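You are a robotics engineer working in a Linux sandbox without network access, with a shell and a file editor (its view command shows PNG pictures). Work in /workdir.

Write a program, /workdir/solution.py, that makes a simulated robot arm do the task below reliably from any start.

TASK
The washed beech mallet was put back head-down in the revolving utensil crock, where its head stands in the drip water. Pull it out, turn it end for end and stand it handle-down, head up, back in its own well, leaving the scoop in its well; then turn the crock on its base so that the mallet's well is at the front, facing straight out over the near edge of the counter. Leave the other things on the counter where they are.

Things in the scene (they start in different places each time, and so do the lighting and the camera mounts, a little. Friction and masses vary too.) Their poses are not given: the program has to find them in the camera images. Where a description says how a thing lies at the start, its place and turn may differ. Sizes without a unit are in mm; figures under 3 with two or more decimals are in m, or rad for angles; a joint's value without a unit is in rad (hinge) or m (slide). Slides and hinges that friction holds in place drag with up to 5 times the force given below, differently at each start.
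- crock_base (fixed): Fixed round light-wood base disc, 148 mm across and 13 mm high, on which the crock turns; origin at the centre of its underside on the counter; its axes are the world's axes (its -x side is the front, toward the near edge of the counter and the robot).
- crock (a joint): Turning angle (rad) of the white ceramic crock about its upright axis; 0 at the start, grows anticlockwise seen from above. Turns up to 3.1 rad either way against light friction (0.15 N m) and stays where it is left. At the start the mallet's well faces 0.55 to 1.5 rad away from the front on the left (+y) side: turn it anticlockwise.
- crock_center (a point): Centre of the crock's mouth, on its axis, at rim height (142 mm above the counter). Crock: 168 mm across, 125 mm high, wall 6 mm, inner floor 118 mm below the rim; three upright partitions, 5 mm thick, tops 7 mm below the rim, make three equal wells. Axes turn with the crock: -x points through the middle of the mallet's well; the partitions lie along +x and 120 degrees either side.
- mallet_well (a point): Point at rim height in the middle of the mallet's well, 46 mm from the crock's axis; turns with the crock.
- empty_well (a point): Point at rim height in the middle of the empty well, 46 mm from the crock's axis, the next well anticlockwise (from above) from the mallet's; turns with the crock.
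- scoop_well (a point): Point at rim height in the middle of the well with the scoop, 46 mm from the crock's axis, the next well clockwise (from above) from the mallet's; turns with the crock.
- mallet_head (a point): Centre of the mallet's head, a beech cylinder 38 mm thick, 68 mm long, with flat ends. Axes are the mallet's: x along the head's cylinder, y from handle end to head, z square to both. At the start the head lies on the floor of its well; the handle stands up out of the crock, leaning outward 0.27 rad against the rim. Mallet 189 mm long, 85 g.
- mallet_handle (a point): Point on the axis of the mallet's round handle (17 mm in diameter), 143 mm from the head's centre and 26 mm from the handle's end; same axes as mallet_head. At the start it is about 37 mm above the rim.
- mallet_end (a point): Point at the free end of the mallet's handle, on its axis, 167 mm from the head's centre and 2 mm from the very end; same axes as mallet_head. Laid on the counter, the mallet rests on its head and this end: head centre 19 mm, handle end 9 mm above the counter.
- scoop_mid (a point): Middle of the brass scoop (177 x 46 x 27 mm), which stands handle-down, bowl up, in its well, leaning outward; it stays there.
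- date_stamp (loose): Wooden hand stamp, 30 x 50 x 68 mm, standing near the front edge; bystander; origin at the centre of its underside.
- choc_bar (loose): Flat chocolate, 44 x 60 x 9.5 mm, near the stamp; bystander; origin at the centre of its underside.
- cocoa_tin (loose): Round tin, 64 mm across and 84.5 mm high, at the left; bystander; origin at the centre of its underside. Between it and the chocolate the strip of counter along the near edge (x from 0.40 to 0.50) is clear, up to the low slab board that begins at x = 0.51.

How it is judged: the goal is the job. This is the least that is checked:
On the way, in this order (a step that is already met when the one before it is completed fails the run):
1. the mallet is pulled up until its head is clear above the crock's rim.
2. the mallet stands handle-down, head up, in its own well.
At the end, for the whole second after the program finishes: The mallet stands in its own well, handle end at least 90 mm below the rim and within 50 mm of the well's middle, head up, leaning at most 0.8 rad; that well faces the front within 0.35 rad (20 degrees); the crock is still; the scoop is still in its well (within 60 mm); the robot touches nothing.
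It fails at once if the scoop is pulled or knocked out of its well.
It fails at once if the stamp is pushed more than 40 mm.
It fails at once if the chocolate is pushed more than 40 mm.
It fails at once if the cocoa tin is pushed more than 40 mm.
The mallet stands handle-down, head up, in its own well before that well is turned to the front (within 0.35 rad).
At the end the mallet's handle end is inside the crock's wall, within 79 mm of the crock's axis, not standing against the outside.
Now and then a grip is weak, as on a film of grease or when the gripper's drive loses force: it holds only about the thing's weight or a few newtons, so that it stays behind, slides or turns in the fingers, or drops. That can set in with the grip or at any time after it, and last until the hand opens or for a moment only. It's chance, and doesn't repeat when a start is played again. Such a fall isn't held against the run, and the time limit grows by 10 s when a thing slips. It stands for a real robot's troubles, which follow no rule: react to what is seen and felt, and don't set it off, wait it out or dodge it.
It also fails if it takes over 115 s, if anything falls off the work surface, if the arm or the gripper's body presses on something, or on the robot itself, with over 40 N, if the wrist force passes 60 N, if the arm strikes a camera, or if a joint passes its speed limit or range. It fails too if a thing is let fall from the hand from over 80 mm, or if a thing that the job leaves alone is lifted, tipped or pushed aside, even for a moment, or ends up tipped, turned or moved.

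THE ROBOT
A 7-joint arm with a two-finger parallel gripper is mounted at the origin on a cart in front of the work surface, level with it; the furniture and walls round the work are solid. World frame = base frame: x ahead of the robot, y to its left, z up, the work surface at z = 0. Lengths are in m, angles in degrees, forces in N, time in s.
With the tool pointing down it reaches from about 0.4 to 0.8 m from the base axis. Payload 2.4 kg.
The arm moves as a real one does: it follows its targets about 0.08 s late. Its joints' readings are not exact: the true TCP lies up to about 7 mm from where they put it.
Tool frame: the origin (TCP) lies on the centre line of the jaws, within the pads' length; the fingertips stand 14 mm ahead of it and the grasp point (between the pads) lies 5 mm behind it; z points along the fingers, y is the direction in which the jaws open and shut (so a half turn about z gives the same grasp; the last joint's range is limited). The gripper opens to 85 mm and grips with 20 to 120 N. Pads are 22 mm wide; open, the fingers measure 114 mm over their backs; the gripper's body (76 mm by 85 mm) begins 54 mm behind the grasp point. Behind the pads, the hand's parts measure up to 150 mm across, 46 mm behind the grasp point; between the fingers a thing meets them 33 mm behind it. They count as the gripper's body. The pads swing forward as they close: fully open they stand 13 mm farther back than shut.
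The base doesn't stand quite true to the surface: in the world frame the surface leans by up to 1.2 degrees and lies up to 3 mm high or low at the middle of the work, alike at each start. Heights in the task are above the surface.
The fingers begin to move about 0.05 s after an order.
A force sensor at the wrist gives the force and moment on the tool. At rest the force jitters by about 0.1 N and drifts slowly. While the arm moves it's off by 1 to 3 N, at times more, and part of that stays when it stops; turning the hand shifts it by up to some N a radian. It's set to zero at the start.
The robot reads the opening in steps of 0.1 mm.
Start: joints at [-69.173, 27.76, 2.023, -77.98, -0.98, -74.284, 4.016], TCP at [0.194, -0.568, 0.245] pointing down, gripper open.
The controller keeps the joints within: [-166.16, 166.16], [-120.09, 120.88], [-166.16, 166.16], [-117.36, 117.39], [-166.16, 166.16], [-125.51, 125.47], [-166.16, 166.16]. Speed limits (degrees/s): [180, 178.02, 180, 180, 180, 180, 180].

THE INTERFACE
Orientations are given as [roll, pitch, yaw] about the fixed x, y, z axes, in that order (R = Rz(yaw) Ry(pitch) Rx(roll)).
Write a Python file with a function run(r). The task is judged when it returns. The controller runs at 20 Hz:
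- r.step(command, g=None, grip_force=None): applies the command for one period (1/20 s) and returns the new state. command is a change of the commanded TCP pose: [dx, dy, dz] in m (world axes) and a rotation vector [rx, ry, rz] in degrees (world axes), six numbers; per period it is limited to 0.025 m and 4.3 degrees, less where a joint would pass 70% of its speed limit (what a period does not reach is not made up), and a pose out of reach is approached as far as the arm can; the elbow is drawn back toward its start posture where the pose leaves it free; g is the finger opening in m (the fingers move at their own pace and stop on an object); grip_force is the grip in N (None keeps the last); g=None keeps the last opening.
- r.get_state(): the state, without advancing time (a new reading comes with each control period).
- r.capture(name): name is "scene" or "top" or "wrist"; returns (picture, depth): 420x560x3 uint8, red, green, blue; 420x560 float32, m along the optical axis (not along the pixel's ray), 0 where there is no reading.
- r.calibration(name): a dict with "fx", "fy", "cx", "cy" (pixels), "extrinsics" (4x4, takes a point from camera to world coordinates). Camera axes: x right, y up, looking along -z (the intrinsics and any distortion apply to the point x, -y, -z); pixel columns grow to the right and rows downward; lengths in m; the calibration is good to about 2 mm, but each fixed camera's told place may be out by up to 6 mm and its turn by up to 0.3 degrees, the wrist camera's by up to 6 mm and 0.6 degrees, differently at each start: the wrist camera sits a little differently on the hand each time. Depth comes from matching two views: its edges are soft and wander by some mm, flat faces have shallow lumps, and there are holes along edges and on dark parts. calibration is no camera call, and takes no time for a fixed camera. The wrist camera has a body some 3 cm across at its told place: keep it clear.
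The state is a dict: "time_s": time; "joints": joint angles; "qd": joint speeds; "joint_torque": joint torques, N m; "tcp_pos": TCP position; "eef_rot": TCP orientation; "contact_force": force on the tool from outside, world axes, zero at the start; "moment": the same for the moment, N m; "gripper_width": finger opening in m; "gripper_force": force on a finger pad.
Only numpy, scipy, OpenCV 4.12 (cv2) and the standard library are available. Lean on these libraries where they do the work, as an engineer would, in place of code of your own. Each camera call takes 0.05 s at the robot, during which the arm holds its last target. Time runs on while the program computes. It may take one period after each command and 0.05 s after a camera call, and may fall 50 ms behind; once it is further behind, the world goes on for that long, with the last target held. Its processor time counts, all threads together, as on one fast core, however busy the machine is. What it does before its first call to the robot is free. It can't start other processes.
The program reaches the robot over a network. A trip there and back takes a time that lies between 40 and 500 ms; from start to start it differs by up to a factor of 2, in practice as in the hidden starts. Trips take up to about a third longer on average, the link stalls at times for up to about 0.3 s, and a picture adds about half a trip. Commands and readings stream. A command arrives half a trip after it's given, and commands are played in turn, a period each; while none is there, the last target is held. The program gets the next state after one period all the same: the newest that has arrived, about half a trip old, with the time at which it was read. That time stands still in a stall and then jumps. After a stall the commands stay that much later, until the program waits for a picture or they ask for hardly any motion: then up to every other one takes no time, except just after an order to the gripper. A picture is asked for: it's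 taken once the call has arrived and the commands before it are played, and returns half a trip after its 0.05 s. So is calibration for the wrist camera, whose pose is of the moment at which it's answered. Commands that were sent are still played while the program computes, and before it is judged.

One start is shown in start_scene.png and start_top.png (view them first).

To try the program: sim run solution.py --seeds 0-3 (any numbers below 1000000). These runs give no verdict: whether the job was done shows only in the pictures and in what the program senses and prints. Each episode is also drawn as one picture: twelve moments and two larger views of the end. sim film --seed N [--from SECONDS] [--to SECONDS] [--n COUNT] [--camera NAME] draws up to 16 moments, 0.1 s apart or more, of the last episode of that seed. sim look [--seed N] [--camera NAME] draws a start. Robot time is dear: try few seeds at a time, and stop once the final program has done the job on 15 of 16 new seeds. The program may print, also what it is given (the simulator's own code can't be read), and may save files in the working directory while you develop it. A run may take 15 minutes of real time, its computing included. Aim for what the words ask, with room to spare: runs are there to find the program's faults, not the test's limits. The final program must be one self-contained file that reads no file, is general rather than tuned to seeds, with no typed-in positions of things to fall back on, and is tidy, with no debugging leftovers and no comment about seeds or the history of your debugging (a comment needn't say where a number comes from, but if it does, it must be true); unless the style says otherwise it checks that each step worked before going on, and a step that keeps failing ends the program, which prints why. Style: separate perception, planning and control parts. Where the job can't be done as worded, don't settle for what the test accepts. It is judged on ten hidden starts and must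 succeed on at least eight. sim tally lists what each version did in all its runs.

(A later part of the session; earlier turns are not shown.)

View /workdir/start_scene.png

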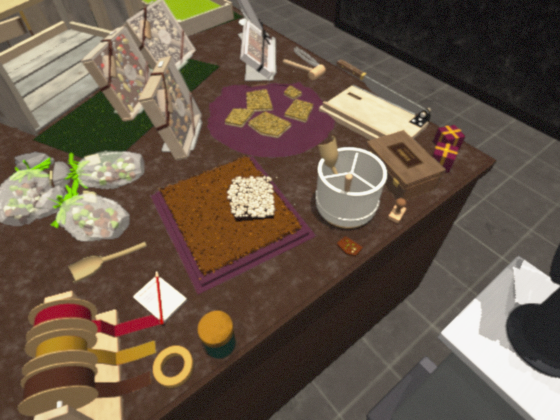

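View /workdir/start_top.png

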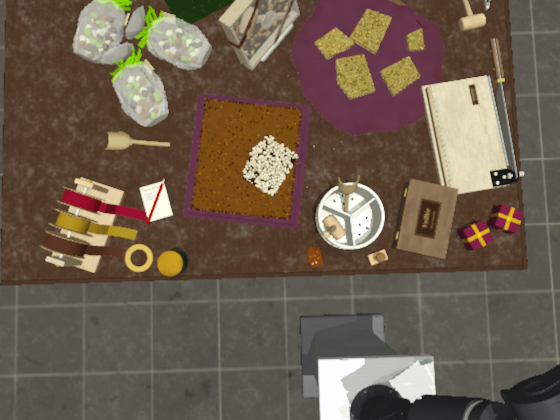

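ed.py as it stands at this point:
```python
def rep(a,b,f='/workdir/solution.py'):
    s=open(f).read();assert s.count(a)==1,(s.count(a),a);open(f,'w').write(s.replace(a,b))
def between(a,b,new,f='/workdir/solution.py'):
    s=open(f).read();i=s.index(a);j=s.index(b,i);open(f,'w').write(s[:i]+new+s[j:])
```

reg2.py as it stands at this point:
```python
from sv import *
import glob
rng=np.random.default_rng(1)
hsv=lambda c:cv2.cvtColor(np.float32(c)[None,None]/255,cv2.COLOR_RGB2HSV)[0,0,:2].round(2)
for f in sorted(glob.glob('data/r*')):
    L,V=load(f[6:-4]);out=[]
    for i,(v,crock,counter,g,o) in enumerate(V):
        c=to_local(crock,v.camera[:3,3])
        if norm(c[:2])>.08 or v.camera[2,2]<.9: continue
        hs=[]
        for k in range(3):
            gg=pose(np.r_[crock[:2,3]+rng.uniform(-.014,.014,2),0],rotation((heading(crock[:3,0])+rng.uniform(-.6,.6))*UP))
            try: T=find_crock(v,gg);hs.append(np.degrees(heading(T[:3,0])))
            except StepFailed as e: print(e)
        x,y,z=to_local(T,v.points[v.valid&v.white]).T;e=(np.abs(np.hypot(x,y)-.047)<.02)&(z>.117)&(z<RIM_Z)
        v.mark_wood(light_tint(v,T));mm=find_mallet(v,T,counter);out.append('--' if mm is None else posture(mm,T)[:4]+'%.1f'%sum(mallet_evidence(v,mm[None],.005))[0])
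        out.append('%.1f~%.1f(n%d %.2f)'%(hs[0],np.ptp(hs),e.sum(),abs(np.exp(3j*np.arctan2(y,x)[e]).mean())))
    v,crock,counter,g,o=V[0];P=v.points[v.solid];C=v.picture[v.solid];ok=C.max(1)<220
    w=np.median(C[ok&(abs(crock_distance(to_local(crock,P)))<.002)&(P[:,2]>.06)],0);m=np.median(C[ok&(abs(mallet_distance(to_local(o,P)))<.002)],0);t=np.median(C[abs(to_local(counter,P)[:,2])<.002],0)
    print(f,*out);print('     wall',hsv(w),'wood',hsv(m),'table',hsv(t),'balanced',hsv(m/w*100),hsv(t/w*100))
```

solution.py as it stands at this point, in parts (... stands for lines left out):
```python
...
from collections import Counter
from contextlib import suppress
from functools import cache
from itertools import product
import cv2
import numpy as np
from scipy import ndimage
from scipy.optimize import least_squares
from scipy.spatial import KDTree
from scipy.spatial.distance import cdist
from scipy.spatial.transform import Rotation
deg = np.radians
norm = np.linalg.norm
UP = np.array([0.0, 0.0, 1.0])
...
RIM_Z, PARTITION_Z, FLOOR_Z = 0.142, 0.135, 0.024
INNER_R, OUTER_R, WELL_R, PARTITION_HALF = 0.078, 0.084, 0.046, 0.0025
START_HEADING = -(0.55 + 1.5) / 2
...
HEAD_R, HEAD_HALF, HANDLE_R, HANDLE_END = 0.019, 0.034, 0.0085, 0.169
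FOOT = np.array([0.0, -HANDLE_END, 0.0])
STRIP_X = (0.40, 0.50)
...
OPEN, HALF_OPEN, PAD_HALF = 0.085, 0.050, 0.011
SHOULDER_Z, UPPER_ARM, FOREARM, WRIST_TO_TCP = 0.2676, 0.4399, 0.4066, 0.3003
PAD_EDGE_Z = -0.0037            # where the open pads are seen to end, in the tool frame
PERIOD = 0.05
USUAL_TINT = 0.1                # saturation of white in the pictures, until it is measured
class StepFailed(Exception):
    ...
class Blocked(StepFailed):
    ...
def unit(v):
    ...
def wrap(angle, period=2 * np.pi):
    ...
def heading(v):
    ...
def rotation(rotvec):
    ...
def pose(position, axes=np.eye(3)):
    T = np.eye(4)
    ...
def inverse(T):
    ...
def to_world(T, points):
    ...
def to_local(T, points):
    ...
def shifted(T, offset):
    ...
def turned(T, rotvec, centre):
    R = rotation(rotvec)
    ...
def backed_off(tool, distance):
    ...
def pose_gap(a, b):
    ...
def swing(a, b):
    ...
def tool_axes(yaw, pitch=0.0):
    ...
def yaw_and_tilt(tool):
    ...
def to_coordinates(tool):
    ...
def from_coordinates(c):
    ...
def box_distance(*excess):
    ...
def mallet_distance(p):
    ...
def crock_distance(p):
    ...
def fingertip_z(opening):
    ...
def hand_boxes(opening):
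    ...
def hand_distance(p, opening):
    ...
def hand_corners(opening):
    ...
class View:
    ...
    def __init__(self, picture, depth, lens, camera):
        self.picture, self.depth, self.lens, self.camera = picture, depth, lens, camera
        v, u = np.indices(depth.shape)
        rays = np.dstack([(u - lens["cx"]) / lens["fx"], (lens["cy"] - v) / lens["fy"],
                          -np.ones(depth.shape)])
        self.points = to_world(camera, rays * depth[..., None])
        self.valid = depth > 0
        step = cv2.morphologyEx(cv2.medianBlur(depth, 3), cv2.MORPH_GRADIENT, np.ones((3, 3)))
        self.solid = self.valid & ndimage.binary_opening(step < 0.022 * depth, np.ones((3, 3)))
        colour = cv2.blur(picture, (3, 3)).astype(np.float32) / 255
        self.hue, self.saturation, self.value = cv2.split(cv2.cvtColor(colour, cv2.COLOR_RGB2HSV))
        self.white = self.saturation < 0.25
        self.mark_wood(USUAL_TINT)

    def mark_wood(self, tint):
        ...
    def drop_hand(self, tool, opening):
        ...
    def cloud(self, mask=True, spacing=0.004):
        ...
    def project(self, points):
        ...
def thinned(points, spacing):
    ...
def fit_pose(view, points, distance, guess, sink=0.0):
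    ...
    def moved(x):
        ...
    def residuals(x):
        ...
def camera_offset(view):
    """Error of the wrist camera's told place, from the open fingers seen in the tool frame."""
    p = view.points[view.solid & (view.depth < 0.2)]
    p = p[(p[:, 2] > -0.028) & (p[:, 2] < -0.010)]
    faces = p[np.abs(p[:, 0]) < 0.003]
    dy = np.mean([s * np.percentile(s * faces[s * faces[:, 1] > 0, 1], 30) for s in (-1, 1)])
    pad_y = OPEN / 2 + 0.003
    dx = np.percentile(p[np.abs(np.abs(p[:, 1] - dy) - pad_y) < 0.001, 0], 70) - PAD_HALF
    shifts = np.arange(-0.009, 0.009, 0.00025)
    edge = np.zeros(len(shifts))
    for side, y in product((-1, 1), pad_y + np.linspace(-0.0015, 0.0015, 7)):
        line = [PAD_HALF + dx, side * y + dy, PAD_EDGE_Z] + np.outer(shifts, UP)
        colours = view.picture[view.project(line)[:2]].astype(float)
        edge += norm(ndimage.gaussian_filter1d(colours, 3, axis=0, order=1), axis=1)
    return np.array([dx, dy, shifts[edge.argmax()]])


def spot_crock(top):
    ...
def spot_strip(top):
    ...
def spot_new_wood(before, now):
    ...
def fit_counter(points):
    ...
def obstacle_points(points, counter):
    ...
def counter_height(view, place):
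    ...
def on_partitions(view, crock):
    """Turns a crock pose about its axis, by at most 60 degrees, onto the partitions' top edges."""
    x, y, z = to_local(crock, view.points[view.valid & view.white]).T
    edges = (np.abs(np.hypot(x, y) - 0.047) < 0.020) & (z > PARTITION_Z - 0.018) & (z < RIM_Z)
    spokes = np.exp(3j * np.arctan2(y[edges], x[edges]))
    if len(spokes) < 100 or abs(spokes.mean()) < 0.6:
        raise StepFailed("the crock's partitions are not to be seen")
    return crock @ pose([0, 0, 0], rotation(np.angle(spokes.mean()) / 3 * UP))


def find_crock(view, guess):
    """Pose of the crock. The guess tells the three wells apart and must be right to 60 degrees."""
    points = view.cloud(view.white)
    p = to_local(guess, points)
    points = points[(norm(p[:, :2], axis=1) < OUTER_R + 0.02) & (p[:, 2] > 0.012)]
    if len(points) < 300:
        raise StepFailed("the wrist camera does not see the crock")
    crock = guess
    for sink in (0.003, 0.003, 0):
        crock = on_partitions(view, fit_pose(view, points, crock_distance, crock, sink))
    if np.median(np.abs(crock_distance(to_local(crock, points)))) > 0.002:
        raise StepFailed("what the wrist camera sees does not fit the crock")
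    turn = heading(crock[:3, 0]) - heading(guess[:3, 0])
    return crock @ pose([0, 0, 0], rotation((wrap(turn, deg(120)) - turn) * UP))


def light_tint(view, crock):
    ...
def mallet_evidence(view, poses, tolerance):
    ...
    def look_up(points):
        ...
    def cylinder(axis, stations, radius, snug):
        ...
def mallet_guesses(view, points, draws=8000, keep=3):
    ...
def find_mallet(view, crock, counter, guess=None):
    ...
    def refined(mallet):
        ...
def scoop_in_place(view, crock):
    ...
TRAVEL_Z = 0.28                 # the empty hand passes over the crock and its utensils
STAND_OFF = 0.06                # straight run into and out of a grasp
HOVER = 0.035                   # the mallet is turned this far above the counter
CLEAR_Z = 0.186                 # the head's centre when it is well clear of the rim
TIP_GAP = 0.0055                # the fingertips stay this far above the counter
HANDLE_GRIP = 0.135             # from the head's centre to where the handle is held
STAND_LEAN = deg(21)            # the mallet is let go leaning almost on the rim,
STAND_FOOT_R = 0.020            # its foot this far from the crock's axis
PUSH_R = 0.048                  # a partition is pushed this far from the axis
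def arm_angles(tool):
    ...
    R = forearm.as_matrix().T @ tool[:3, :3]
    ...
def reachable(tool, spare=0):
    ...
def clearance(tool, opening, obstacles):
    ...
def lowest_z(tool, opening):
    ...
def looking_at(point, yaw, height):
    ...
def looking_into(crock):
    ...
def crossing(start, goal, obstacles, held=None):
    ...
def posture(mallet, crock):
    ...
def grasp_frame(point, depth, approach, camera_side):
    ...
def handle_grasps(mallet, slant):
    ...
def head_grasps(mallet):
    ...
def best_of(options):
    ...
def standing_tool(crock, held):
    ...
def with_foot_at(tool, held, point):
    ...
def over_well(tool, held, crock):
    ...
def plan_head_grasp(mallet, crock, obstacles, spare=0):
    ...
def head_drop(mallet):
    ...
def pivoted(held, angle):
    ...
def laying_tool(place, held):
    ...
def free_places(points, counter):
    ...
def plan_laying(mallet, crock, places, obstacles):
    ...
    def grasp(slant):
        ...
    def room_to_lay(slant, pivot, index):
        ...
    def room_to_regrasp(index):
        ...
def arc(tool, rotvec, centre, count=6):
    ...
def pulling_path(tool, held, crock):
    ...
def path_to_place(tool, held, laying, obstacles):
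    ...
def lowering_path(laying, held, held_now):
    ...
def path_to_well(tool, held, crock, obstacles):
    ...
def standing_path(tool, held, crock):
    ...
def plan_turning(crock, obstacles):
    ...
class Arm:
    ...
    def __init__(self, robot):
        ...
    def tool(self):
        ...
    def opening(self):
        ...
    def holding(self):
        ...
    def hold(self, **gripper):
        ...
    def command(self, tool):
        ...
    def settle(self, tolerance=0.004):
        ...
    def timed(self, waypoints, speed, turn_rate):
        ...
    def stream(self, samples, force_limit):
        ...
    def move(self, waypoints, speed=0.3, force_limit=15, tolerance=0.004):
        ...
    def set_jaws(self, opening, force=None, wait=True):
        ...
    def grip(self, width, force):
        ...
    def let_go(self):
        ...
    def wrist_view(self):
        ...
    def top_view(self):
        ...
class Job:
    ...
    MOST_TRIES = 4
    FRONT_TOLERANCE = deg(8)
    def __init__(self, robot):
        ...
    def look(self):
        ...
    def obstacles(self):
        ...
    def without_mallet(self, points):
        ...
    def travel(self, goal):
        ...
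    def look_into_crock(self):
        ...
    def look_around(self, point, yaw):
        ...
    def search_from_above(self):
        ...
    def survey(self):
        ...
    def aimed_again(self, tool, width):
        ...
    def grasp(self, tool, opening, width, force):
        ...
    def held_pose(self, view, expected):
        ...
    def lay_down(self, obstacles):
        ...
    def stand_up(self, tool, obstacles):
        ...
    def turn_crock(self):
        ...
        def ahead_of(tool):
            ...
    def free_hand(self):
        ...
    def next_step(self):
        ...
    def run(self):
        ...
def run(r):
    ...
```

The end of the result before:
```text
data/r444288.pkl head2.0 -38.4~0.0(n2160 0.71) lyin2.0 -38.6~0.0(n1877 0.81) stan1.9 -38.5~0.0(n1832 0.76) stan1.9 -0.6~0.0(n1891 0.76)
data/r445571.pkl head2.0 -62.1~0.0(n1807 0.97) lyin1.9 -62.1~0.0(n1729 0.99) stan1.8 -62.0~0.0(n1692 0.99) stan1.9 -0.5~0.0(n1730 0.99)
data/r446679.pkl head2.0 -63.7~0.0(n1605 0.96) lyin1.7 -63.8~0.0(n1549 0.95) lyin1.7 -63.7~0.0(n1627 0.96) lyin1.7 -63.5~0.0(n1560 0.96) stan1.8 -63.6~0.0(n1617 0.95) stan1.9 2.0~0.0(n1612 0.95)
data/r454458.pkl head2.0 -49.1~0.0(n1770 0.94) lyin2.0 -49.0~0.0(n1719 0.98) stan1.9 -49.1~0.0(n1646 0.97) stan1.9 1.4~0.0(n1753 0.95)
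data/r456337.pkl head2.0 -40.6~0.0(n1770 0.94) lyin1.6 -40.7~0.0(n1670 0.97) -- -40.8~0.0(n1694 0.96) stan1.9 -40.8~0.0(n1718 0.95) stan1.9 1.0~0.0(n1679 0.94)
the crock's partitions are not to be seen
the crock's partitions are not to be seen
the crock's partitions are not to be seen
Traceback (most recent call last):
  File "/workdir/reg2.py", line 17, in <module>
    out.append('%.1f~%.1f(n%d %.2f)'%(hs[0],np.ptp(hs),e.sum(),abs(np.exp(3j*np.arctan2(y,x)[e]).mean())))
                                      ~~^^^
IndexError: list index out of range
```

```bash
cd /workdir; python3 - <<'E'
from ed import *
between('    x, y, z = to_local(crock, view.points[view.valid & view.white]).T','def find_crock','''    x, y, z = to_local(crock, view.points[view.valid & view.white]).T
    radius, bearing = np.hypot(x, y), np.arctan2(y, x) % (2 * np.pi)
    edges = (radius > 0.02) & (radius < 0.068) & (z > PARTITION_Z - 0.018) & (z < RIM_Z)
    polar = np.histogram2d(bearing[edges], radius[edges], [90, 12], [[0, 2 * np.pi], [0.02, 0.068]])[0]
    spokes = (polar > 0).mean(axis=1).reshape(3, 30).mean(axis=0)
    if spokes.max() < 0.45:
        raise StepFailed("the crock's partitions are not to be seen")
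    rough = deg(4) * (spokes.argmax() + 0.5)
    offsets = wrap(bearing[edges] - rough, deg(120))
    turn = wrap(rough + offsets[np.abs(offsets) < deg(12)].mean(), deg(120))
    return crock @ pose([0, 0, 0], rotation(turn * UP))


''')
rep('self.saturation < 0.25','self.saturation < 0.23')
rep("abs(np.exp(3j*np.arctan2(y,x)[e]).mean())","(np.histogram2d(np.arctan2(y,x)[e]%(2*np.pi),np.hypot(x,y)[e],[90,10],[[0,2*np.pi],[.027,.067]])[0]>0).mean(1).reshape(3,30).mean(0).max()",'reg2.py')
E
python3 reg2.py | grep -v wall
```

```text
data/r444288.pkl head2.0 -38.5~0.0(n1975 1.00) lyin2.0 -38.8~0.0(n1799 1.00) stan1.9 -38.8~0.0(n1733 1.00) stan1.9 -0.6~0.0(n1813 1.00)
data/r445571.pkl head2.0 -62.1~0.0(n1799 1.00) lyin1.9 -62.0~0.0(n1727 1.00) stan1.8 -61.9~0.0(n1694 1.00) stan1.9 -0.6~0.0(n1717 1.00)
data/r446679.pkl head2.0 -63.7~0.0(n1602 1.00) lyin1.7 -63.9~0.0(n1544 1.00) lyin1.7 -63.7~0.0(n1619 1.00) lyin1.7 -63.7~0.0(n1550 1.00) stan1.8 -63.8~0.0(n1619 1.00) stan1.9 2.0~0.0(n1586 1.00)
data/r454458.pkl head2.0 -48.9~0.0(n1764 1.00) lyin2.0 -48.8~0.0(n1721 1.00) stan1.9 -49.0~0.0(n1649 1.00) stan1.9 1.5~0.0(n1736 1.00)
data/r456337.pkl head2.0 -40.7~0.0(n1751 1.00) lyin1.6 -40.6~0.0(n1665 1.00) -- -40.6~0.0(n1685 1.00) stan1.9 -40.6~0.0(n1714 1.00) stan1.9 1.2~0.0(n1677 1.00)
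data/r456407.pkl head2.0 -70.0~0.0(n1919 1.00) lyin1.3 -70.0~0.0(n1808 1.00) stan1.8 170.0~240.0(n2107 1.00) head1.9 -1.0~120.0(n1833 1.00)
data/r459282.pkl head2.0 -48.2~0.0(n1789 1.00) lyin1.6 -48.1~0.0(n1693 1.00)
data/r470134.pkl head2.0 -40.4~0.0(n1772 1.00) lyin1.4 -40.9~0.0(n1607 1.00) lyin1.4 -40.5~0.0(n1612 1.00) stan1.9 -40.7~0.0(n1612 1.00) stan1.9 2.3~0.0(n1741 1.00)
data/r470347.pkl head2.0 -52.3~0.0(n1715 1.00) head2.0 -52.1~0.0(n1562 1.00) lyin1.9 -52.2~0.0(n1572 1.00) stan1.9 -52.2~0.0(n1670 1.00) stan1.9 3.1~0.0(n1672 1.00)
data/r471462.pkl head2.0 -84.9~0.0(n1750 1.00) -- -84.9~0.0(n1696 1.00) stan1.9 -85.0~0.0(n1709 1.00) stan1.9 3.5~0.0(n1814 1.00)
data/r471599.pkl head2.0 -59.5~0.0(n1656 1.00) lyin1.9 -59.5~0.0(n1694 1.00) stan1.9 -59.4~0.0(n1792 1.00) stan1.9 2.6~0.0(n1587 1.00)
data/r472333.pkl head1.9 -41.9~0.0(n1794 1.00) lyin1.9 -41.8~0.0(n1641 1.00) stan1.8 -41.6~0.0(n1603 1.00) stan1.9 1.2~0.0(n1602 1.00)
```

```bash
cd /workdir; md5sum solution.py; sim run solution.py --seeds 200-207
```

```text
0e558a25f4bb81eef3f264f91bd339e4  solution.py
seed 200: ran (60.99 s, 0.76 s of it while the program computed)
  peaks (forces smoothed over 0.04 s; joint_speed as a share of its limit): {'wrist_N': 9.89, 'joint_speed': 0.51}
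  printed:
    Done: the mallet stands head up, its end 115 mm below the rim and 30 mm from the well's middle; the well is 0.7 degrees off the front.
seed 201: ran (60.47 s, 0.82 s of it while the program computed)
  peaks (forces smoothed over 0.04 s; joint_speed as a share of its limit): {'wrist_N': 17.65, 'joint_speed': 0.48}
  printed:
    Done: the mallet stands head up, its end 116 mm below the rim and 30 mm from the well's middle; the well is -2.3 degrees off the front.
seed 202: ran (54.28 s, 0.96 s of it while the program computed)
  peaks (forces smoothed over 0.04 s; joint_speed as a share of its limit): {'wrist_N': 9.32, 'joint_speed': 0.52}
  printed:
    Done: the mallet stands head up, its end 117 mm below the rim and 28 mm from the well's middle; the well is -0.3 degrees off the front.
seed 203: ran (56.05 s, 0.72 s of it while the program computed)
  peaks (forces smoothed over 0.04 s; joint_speed as a share of its limit): {'wrist_N': 5.98, 'joint_speed': 0.52}
  printed:
    Done: the mallet stands head up, its end 116 mm below the rim and 30 mm from the well's middle; the well is 0.3 degrees off the front.
seed 204: stopped at 0.89 s: the program stopped with an error, or used up its computing time (0.89 s)
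  peaks (forces smoothed over 0.04 s; joint_speed as a share of its limit): {'wrist_N': 0.02, 'joint_speed': 0.0}
  printed:
    Traceback (most recent call last):
      File "/workdir/solution.py", line 1101, in run
        job = Job(r)
      File "/workdir/solution.py", line 905, in __init__
        self.arm = Arm(robot)
                   ~~~^^^^^^^
      File "/workdir/solution.py", line 780, in __init__
        self.mount = shifted(told, -camera_offset(View(*robot.capture("wrist"), self.lens, told)))
                                    ~~~~~~~~~~~~~^^^^^^^^^^^^^^^^^^^^^^^^^^^^^^^^^^^^^^^^^^^^^^^^
      File "/workdir/solution.py", line 257, in camera_offset
        dy = np.mean([s * np.percentile(s * faces[s * faces[:, 1] > 0, 1], 30) for s in (-1, 1)])
                          ~~~~~~~~~~~~~^^^^^^^^^^^^^^^^^^^^^^^^^^^^^^^^^^^^^^^
    IndexError: index -1 is out of bounds for axis 0 with size 0
seed 205: ran (57.93 s, 0.99 s of it while the program computed)
  peaks (forces smoothed over 0.04 s; joint_speed as a share of its limit): {'wrist_N': 16.53, 'joint_speed': 0.52}
  printed:
    Done: the mallet stands head up, its end 115 mm below the rim and 30 mm from the well's middle; the well is -1.7 degrees off the front.
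seed 206: ran (55.26 s, 0.82 s of it while the program computed)
  peaks (forces smoothed over 0.04 s; joint_speed as a share of its limit): {'wrist_N': 15.71, 'joint_speed': 0.52}
  printed:
    Done: the mallet stands head up, its end 115 mm below the rim and 29 mm from the well's middle; the well is 0.8 degrees off the front.
seed 207: ran (59.38 s, 0.75 s of it while the program computed)
  peaks (forces smoothed over 0.04 s; joint_speed as a share of its limit): {'wrist_N': 10.8, 'joint_speed': 0.53}
  printed:
    Done: the mallet stands head up, its end 115 mm below the rim and 29 mm from the well's middle; the well is -1.1 degrees off the front.
seed 200 drawn, picture: /workdir/pics/film_46_200.png
seed 201 drawn, picture: /workdir/pics/film_46_201.png
seed 202 drawn, picture: /workdir/pics/film_46_202.png
seed 203 drawn, picture: /workdir/pics/film_46_203.png
seed 205 drawn, picture: /workdir/pics/film_46_205.png
seed 206 drawn, picture: /workdir/pics/film_46_206.png
seed 207 drawn, picture: /workdir/pics/film_46_207.png
8 run
```

```bash
cd /workdir; cat > probe3.py <<'E'
import pickle
def run(r):
    d={'wrist':(r.capture('wrist'), r.calibration('wrist'))};d['s']=r.get_state()
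    pickle.dump(d,open('/workdir/data/w204.pkl','wb'))
E
sim run probe3.py --seeds 204; python3 - <<'E'
from solution import *
import pickle
def tl(s): return pose(s['tcp_pos'],Rotation.from_euler('xyz',s['eef_rot'],degrees=True).as_matrix())
D=pickle.load(open('data/w204.pkl','rb'));c=D['wrist'][1];v=View(*D['wrist'][0],c,inverse(tl(D['s']))@c['extrinsics'])
h=cv2.applyColorMap(np.clip((v.depth-.1)/.08*255,0,255).astype('u1'),cv2.COLORMAP_TURBO);h[~v.valid]=0;g=h.copy();g[~v.solid]=0
cv2.imwrite('a.png',np.hstack([v.picture[...,::-1],h,g]))
E
```

View /workdir/a.png

```text
seed 204: ran (2.18 s)
  peaks (forces smoothed over 0.04 s; joint_speed as a share of its limit): {'wrist_N': 0.02, 'joint_speed': 0.0}
1 run
```

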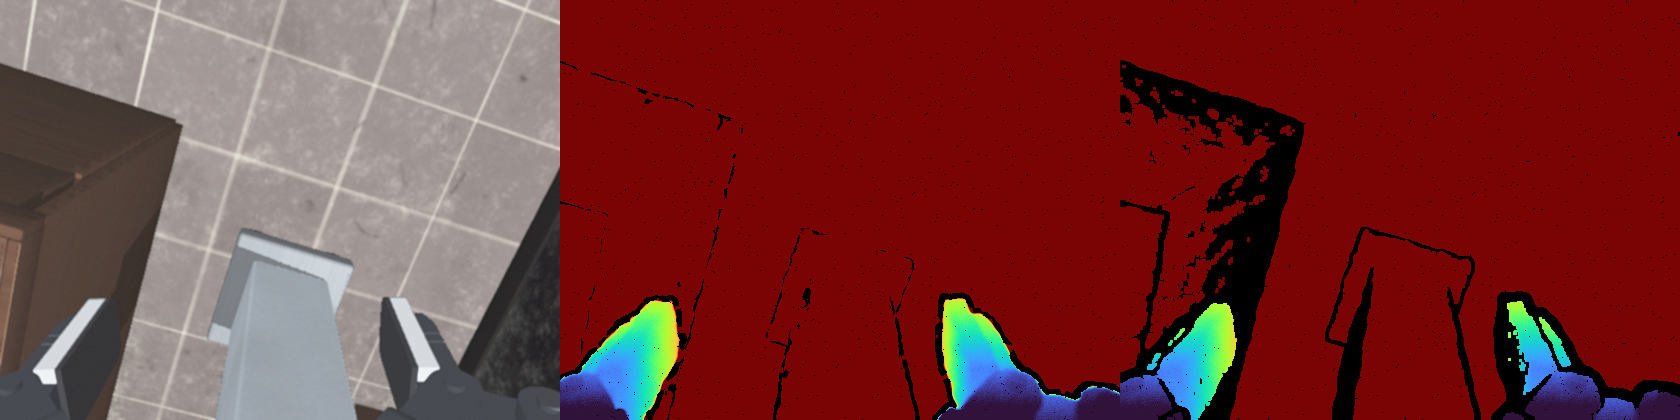

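```bash
cd /workdir; python3 - <<'E'
from ed import *
between('    p = view.points[view.solid & (view.depth < 0.2)]','    pad_y =','''    p = view.points[view.valid & (view.depth < 0.2)]
    p = p[(p[:, 2] > -0.028) & (p[:, 2] < -0.012)]
    across = p[np.abs(p[:, 0]) < 0.003, 1]
    faces = [side * across[side * across > 0] for side in (1, -1)]
    if min(map(len, faces)) < 20:
        raise StepFailed("the wrist camera does not see the fingers")
    left, right = (np.median(y[y < np.percentile(y, 10) + 0.001]) for y in faces)
    dy = (left - right) / 2
''')
E
python3 - <<'E'
from solution import *
import pickle,glob
def tl(s): return pose(s['tcp_pos'],Rotation.from_euler('xyz',s['eef_rot'],degrees=True).as_matrix())
for f in sorted(glob.glob('data/[pqw]*')):
    D=pickle.load(open(f,'rb'));c=D['wrist'][1];v=View(*D['wrist'][0],c,inverse(tl(D['s']))@c['extrinsics']);p=v.points[v.valid&(v.depth<.2)];p=p[(abs(p[:,2]+.02)<.008)&(abs(p[:,0])<.003)];print(f,camera_offset(v).round(4),(p[:,1]>0).sum(),(p[:,1]<0).sum())
E
md5sum solution.py; sim run solution.py --seeds 204,300-307 | grep -v drawn
```

```text
data/p456337.pkl [-0.004   0.0006  0.001 ] 665 714
data/p470134.pkl [-0.0019 -0.0041 -0.0015] 279 577
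data/p470347.pkl [-0.0033  0.0019 -0.0012] 444 566
data/p471599.pkl [ 0.0008  0.0002 -0.0022] 335 517
data/q456337.pkl [-0.0039  0.0007  0.001 ] 721 737
data/q470134.pkl [-0.0021 -0.0041 -0.0012] 305 604
data/w204.pkl [-0.0009 -0.0017  0.0023] 287 508
0926cd995843921c6d7a7ebeaae1db2a  solution.py
seed 204: ran (76.28 s, 0.92 s of it while the program computed)
  peaks (forces smoothed over 0.04 s; joint_speed as a share of its limit): {'wrist_N': 15.58, 'joint_speed': 0.52}
  printed:
    The step 'stand up' failed: the mallet slipped out of the fingers.
    Done: the mallet stands head up, its end 116 mm below the rim and 28 mm from the well's middle; the well is 0.2 degrees off the front.
seed 300: ran (59.32 s, 0.92 s of it while the program computed)
  peaks (forces smoothed over 0.04 s; joint_speed as a share of its limit): {'wrist_N': 17.56, 'joint_speed': 0.51}
  printed:
    Done: the mallet stands head up, its end 115 mm below the rim and 29 mm from the well's middle; the well is -3.1 degrees off the front.
seed 301: ran (57.53 s, 0.68 s of it while the program computed)
  peaks (forces smoothed over 0.04 s; joint_speed as a share of its limit): {'wrist_N': 6.84, 'joint_speed': 0.52}
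  printed:
    Done: the mallet stands head up, its end 116 mm below the rim and 29 mm from the well's middle; the well is 0.3 degrees off the front.
seed 302: ran (57.27 s, 0.61 s of it while the program computed)
  peaks (forces smoothed over 0.04 s; joint_speed as a share of its limit): {'wrist_N': 9.71, 'joint_speed': 0.52}
  printed:
    Done: the mallet stands head up, its end 115 mm below the rim and 30 mm from the well's middle; the well is -1.4 degrees off the front.
seed 303: ran (58.43 s, 0.84 s of it while the program computed)
  peaks (forces smoothed over 0.04 s; joint_speed as a share of its limit): {'wrist_N': 4.76, 'joint_speed': 0.51}
  printed:
    Done: the mallet stands head up, its end 116 mm below the rim and 29 mm from the well's middle; the well is -2.0 degrees off the front.
seed 304: ran (59.69 s, 1.11 s of it while the program computed)
  peaks (forces smoothed over 0.04 s; joint_speed as a share of its limit): {'wrist_N': 14.08, 'joint_speed': 0.47}
  printed:
    Done: the mallet stands head up, its end 116 mm below the rim and 29 mm from the well's middle; the well is -2.1 degrees off the front.
seed 305: ran (57.31 s, 0.78 s of it while the program computed)
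  peaks (forces smoothed over 0.04 s; joint_speed as a share of its limit): {'wrist_N': 5.86, 'joint_speed': 0.52}
  printed:
    Done: the mallet stands head up, its end 115 mm below the rim and 30 mm from the well's middle; the well is 1.6 degrees off the front.
seed 306: ran (55.76 s, 0.84 s of it while the program computed)
  peaks (forces smoothed over 0.04 s; joint_speed as a share of its limit): {'wrist_N': 6.87, 'joint_speed': 0.52}
  printed:
    Done: the mallet stands head up, its end 116 mm below the rim and 29 mm from the well's middle; the well is -1.9 degrees off the front.
seed 307: ran (54.08 s, 0.98 s of it while the program computed)
  peaks (forces smoothed over 0.04 s; joint_speed as a share of its limit): {'wrist_N': 13.75, 'joint_speed': 0.51}
  printed:
    Done: the mallet stands head up, its end 116 mm below the rim and 30 mm from the well's middle; the well is -0.8 degrees off the front.
9 run
```

```bash
cd /workdir; sim run solution.py --seeds 308-315 | grep -v drawn; python3 - <<'E'
import cv2,glob,numpy as np
T=[]
for s in range(300,316):
    im=cv2.imread(glob.glob('pics/film_*_%d.png'%s)[0])
    up=lambda a:cv2.resize(a[55:205,80:240],(320,300),interpolation=cv2.INTER_CUBIC)
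    t=np.hstack([up(im[:225,:300]),up(im[450:675,900:]),cv2.resize(im[675:,:600],(400,300))]);cv2.putText(t,str(s),(5,20),0,.7,(0,255,255),2);T.append(t)
for n,k in (('a',0),('b',8)): cv2.imwrite(n+'.png',np.vstack([np.hstack(T[i:i+2]) for i in range(k,k+8,2)]))
E
```

View /workdir/a.png

View /workdir/b.png

```text
seed 308: ran (59.17 s, 0.72 s of it while the program computed)
  peaks (forces smoothed over 0.04 s; joint_speed as a share of its limit): {'wrist_N': 13.31, 'joint_speed': 0.52}
  printed:
    Done: the mallet stands head up, its end 115 mm below the rim and 30 mm from the well's middle; the well is -0.5 degrees off the front.
seed 309: ran (60.04 s, 0.67 s of it while the program computed)
  peaks (forces smoothed over 0.04 s; joint_speed as a share of its limit): {'wrist_N': 8.91, 'joint_speed': 0.51}
  printed:
    Done: the mallet stands head up, its end 115 mm below the rim and 30 mm from the well's middle; the well is -0.6 degrees off the front.
seed 310: ran (58.53 s, 0.73 s of it while the program computed)
  peaks (forces smoothed over 0.04 s; joint_speed as a share of its limit): {'wrist_N': 9.32, 'joint_speed': 0.52}
  printed:
    Done: the mallet stands head up, its end 114 mm below the rim and 30 mm from the well's middle; the well is -1.2 degrees off the front.
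seed 311: ran (53.87 s, 0.72 s of it while the program computed)
  peaks (forces smoothed over 0.04 s; joint_speed as a share of its limit): {'wrist_N': 14.04, 'joint_speed': 0.51}
  printed:
    Done: the mallet stands head up, its end 116 mm below the rim and 30 mm from the well's middle; the well is -2.0 degrees off the front.
seed 312: ran (58.58 s, 1.0 s of it while the program computed)
  peaks (forces smoothed over 0.04 s; joint_speed as a share of its limit): {'wrist_N': 7.81, 'joint_speed': 0.52}
  printed:
    Done: the mallet stands head up, its end 115 mm below the rim and 29 mm from the well's middle; the well is -2.7 degrees off the front.
seed 313: ran (62.96 s, 0.94 s of it while the program computed)
  peaks (forces smoothed over 0.04 s; joint_speed as a share of its limit): {'wrist_N': 11.31, 'joint_speed': 0.51}
  printed:
    Done: the mallet stands head up, its end 116 mm below the rim and 29 mm from the well's middle; the well is -1.3 degrees off the front.
seed 314: ran (55.64 s, 0.93 s of it while the program computed)
  peaks (forces smoothed over 0.04 s; joint_speed as a share of its limit): {'wrist_N': 9.97, 'joint_speed': 0.52}
  printed:
    Done: the mallet stands head up, its end 115 mm below the rim and 28 mm from the well's middle; the well is -2.0 degrees off the front.
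seed 315: ran (74.71 s, 1.12 s of it while the program computed)
  peaks (forces smoothed over 0.04 s; joint_speed as a share of its limit): {'wrist_N': 7.89, 'joint_speed': 0.51}
  printed:
    The step 'stand up' failed: the mallet slipped out of the fingers.
    Done: the mallet stands head up, its end 115 mm below the rim and 29 mm from the well's middle; the well is -0.1 degrees off the front.
8 run
```

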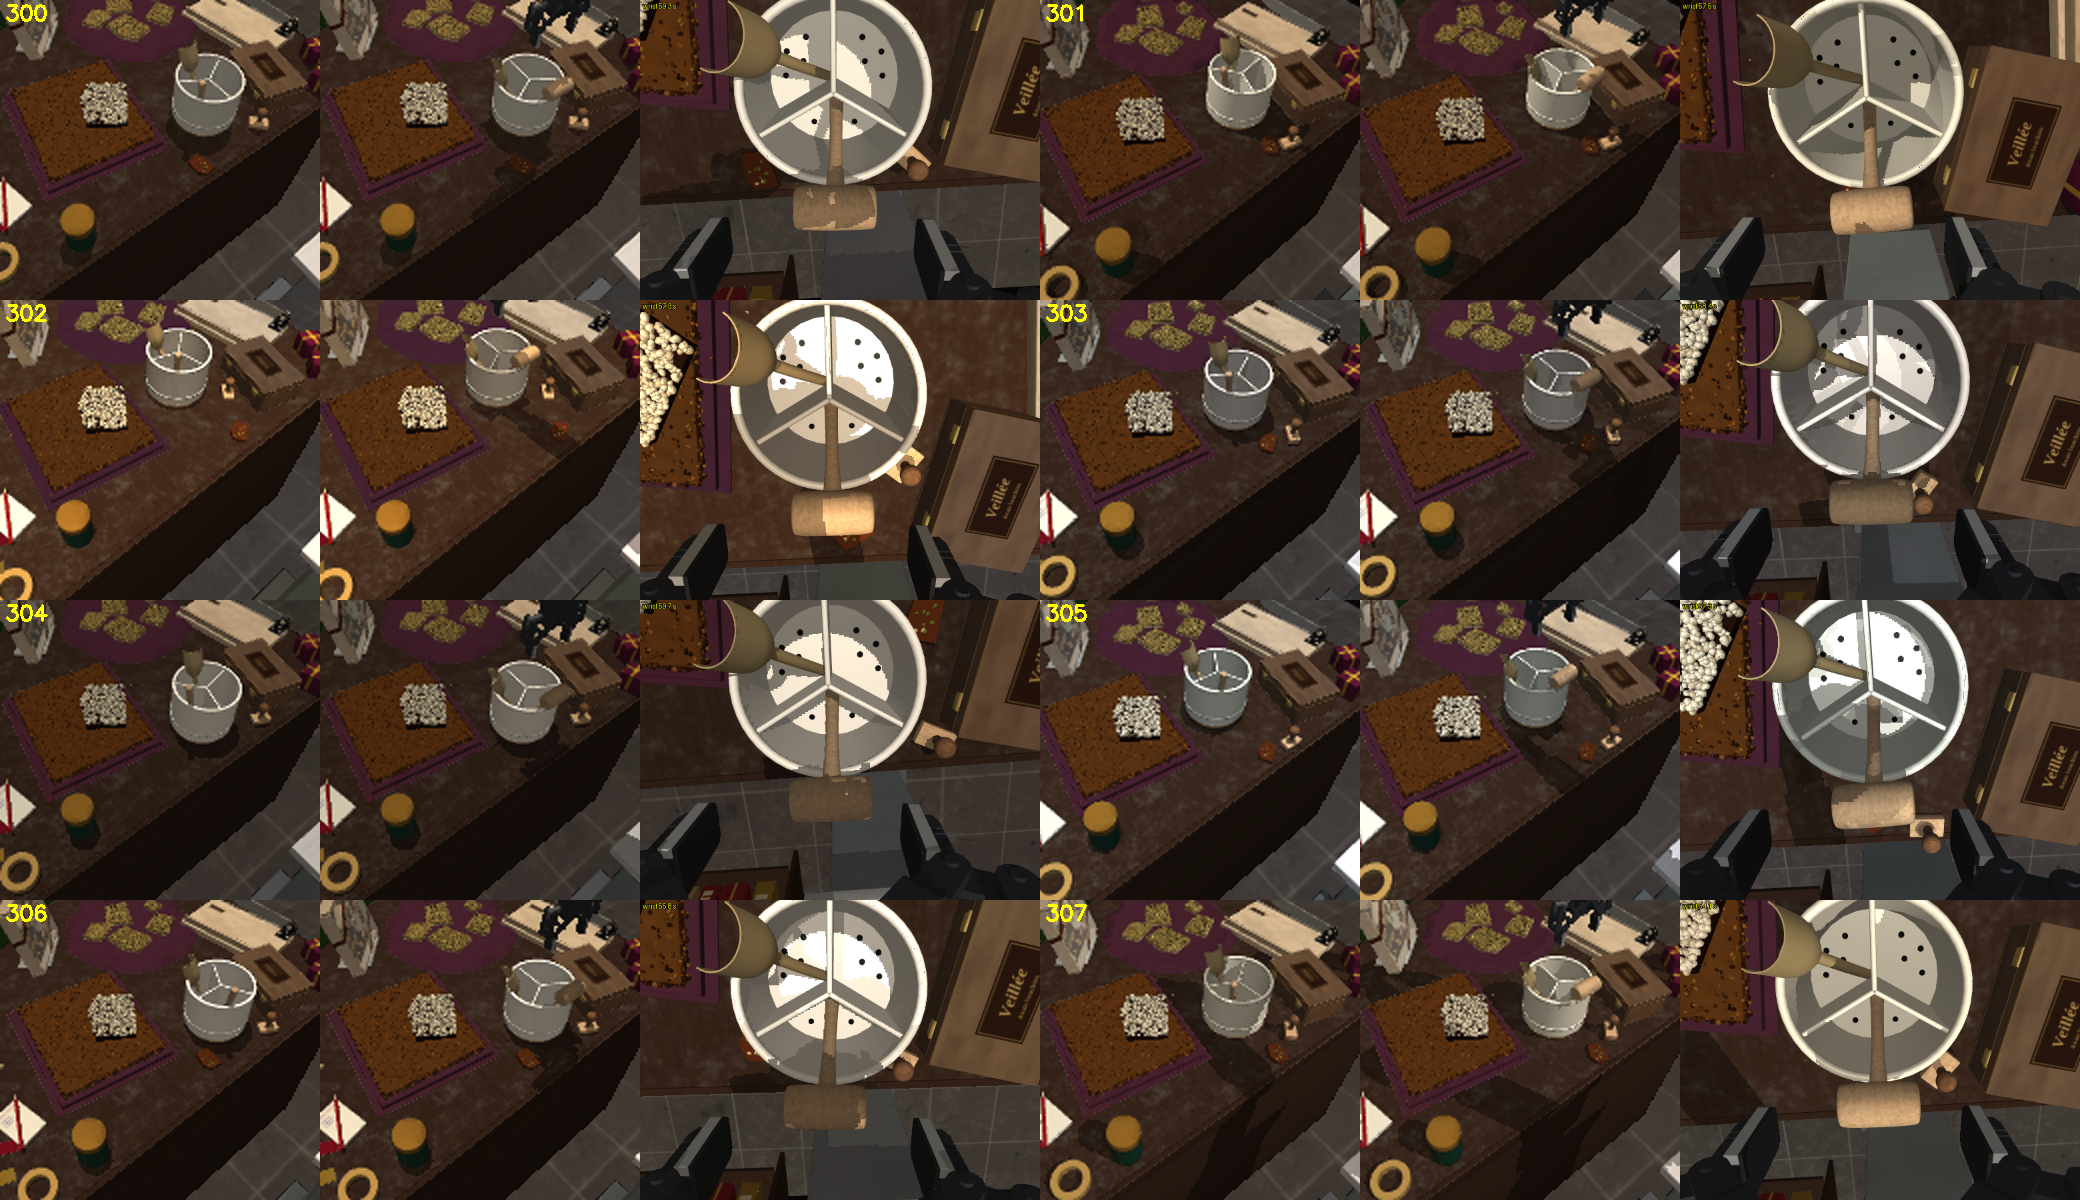

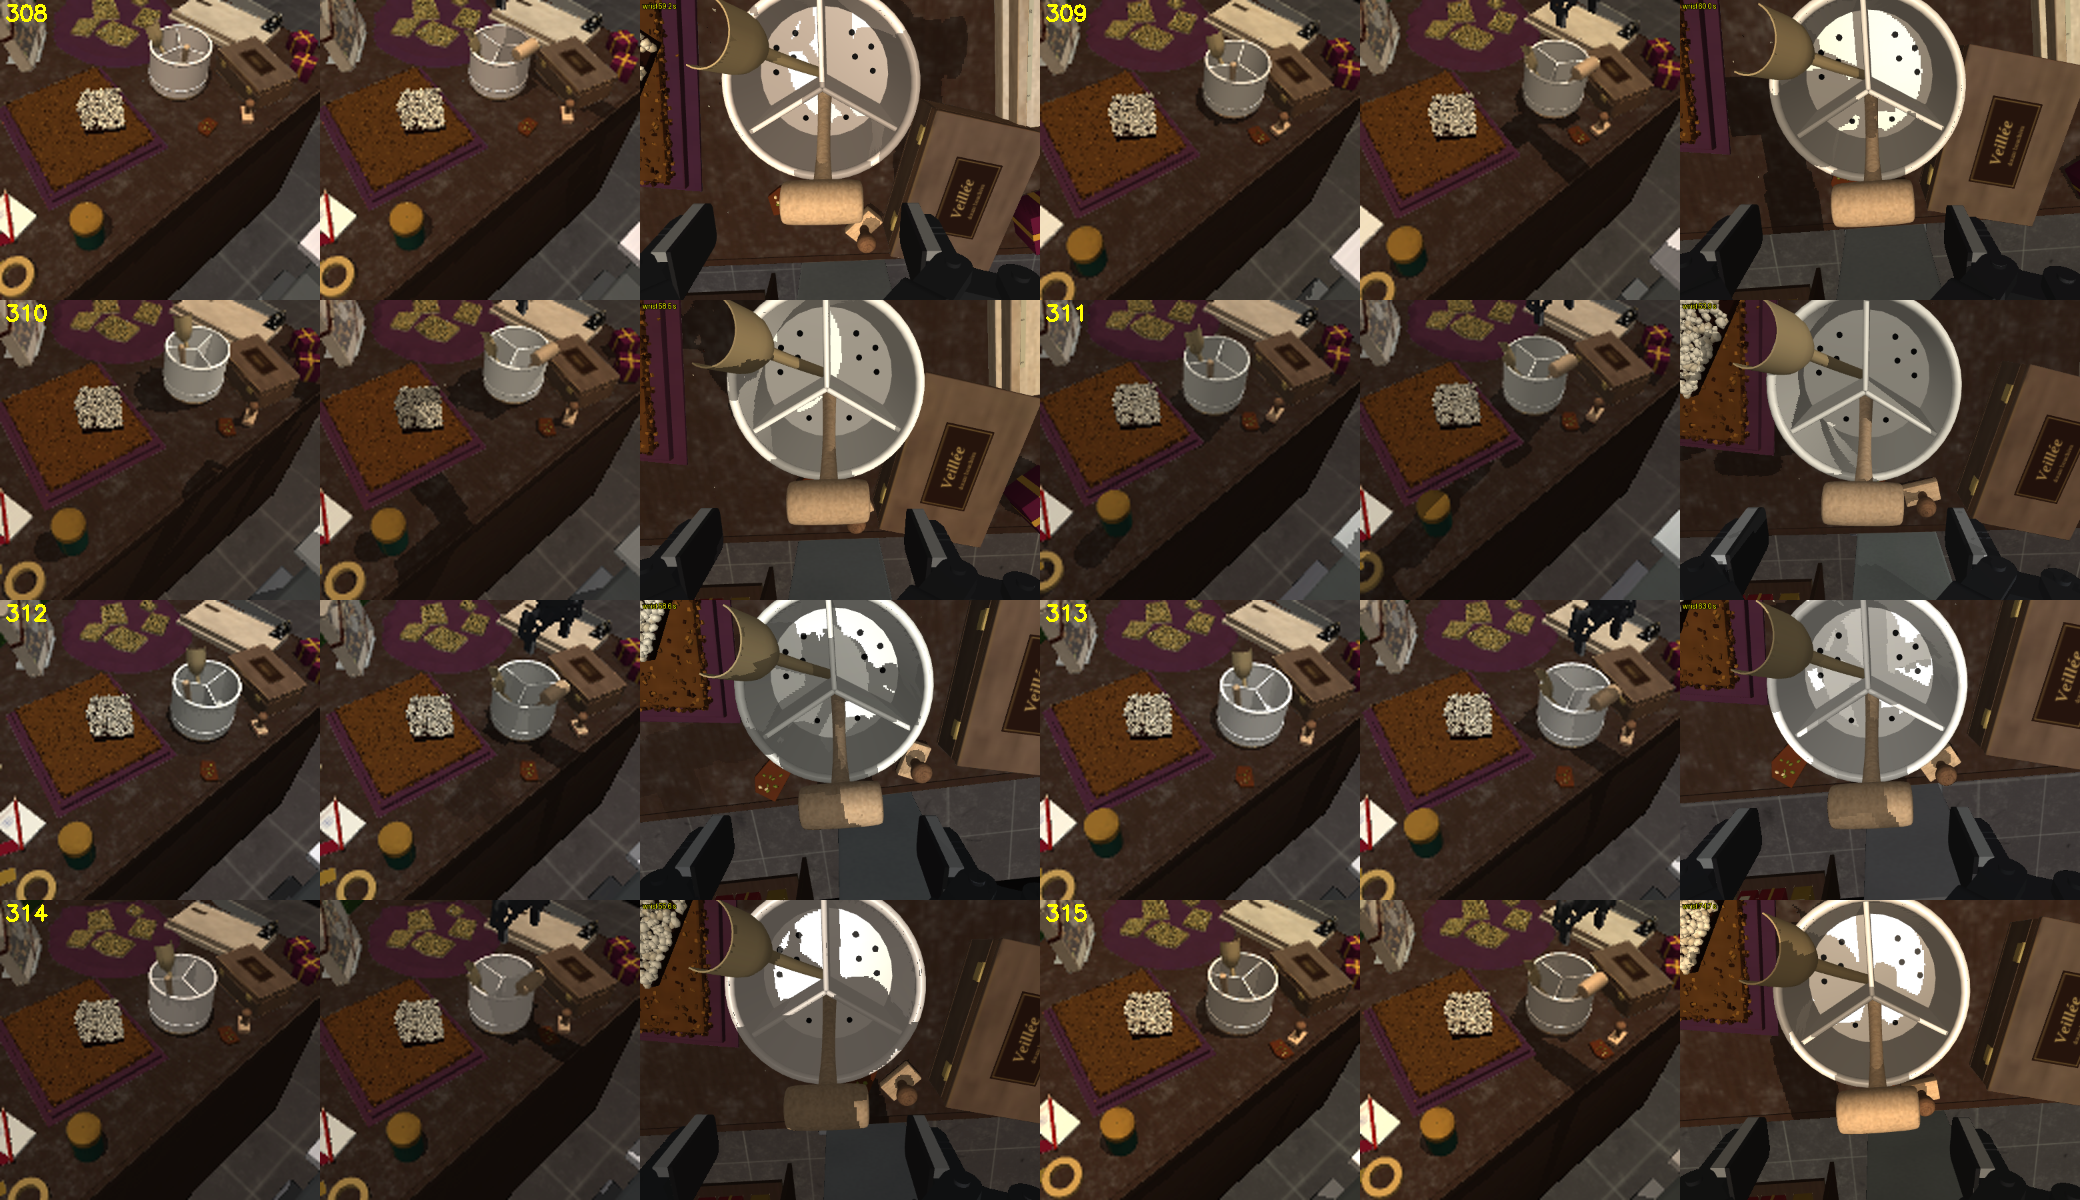

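```bash
cd /workdir; sim film --seed 315 --from 30 --to 41 --n 12 | tee o.txt; cp $(grep -o '/workdir.*png' o.txt) /tmp/f.png; sim tally | tail -12; md5sum solution.py; grep -n -i -e seed -e 'open(' -e pickle -e debug -e 'print(' solution.py; mkdir -p dev; mv data a.png b.png o.txt $(ls *.py | grep -v '^solution.py') dev/; rm -rf __pycache__; ls
```

View /tmp/f.png

```text
picture: /workdir/pics/part_1_315.png
version 4, dbg.py: 2 runs, on seeds 0-1; peak wrist force 14 N, highest fall 2 mm, largest shift of a thing to be left alone 0 mm
version 5, dbg.py: 4 runs, on seeds 2-5; peak wrist force 34 N, highest fall 4 mm, largest shift of a thing to be left alone 0 mm
version 6, dbg.py: 2 runs, on seeds 3-4; peak wrist force 14 N, highest fall 2 mm, largest shift of a thing to be left alone 0 mm
version 7, dbg.py: 4 runs, on seeds 0-2,5; peak wrist force 61 N, highest fall 594 mm, largest shift of a thing to be left alone 0 mm
version 8, dbg.py: 6 runs, on seeds 1,4,6-9; peak wrist force 15 N, highest fall 601 mm, largest shift of a thing to be left alone 0 mm
version 9, dbg.py: 2 runs, on seeds 1,7; peak wrist force 10 N, highest fall 101 mm, largest shift of a thing to be left alone 0 mm
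version 10, dbg.py: 1 runs, on seeds 10; peak wrist force 2 N, highest fall 2 mm, largest shift of a thing to be left alone 0 mm
version 11, solution.py: 8 runs, on seeds 100-107; peak wrist force 14 N, highest fall 17 mm, largest shift of a thing to be left alone 0 mm
version 12, dbg.py: 1 runs, on seeds 103; peak wrist force 11 N, highest fall 2 mm, largest shift of a thing to be left alone 0 mm
version 13, solution.py: 8 runs, on seeds 200-207; peak wrist force 18 N, highest fall 3 mm, largest shift of a thing to be left alone 0 mm
version 14, probe3.py: 1 runs, on seeds 204; peak wrist force 0 N, highest fall 0 mm, largest shift of a thing to be left alone 0 mm
version 15, solution.py as it stands: 17 runs, on seeds 204,300-315; peak wrist force 18 N, highest fall 3 mm, largest shift of a thing to be left alone 0 mm
0926cd995843921c6d7a7ebeaae1db2a  solution.py
1098:                print(f"The step '{name}' failed: {reason}.")
1108:        print(f"Stopped: {reason}.")
1111:    print(f"Done: the mallet stands head up, its end {1000 * (RIM_Z - foot[2]):.0f} mm below the rim "
dev
pics
solution.py
start_scene.png
start_top.png
```

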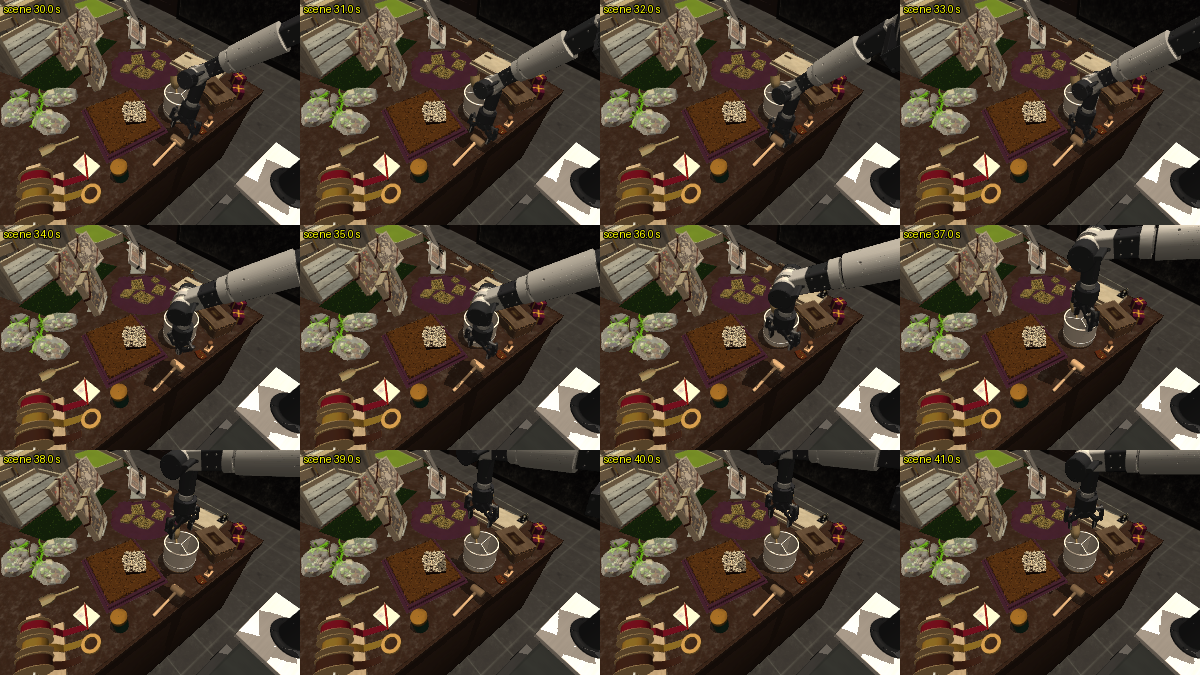

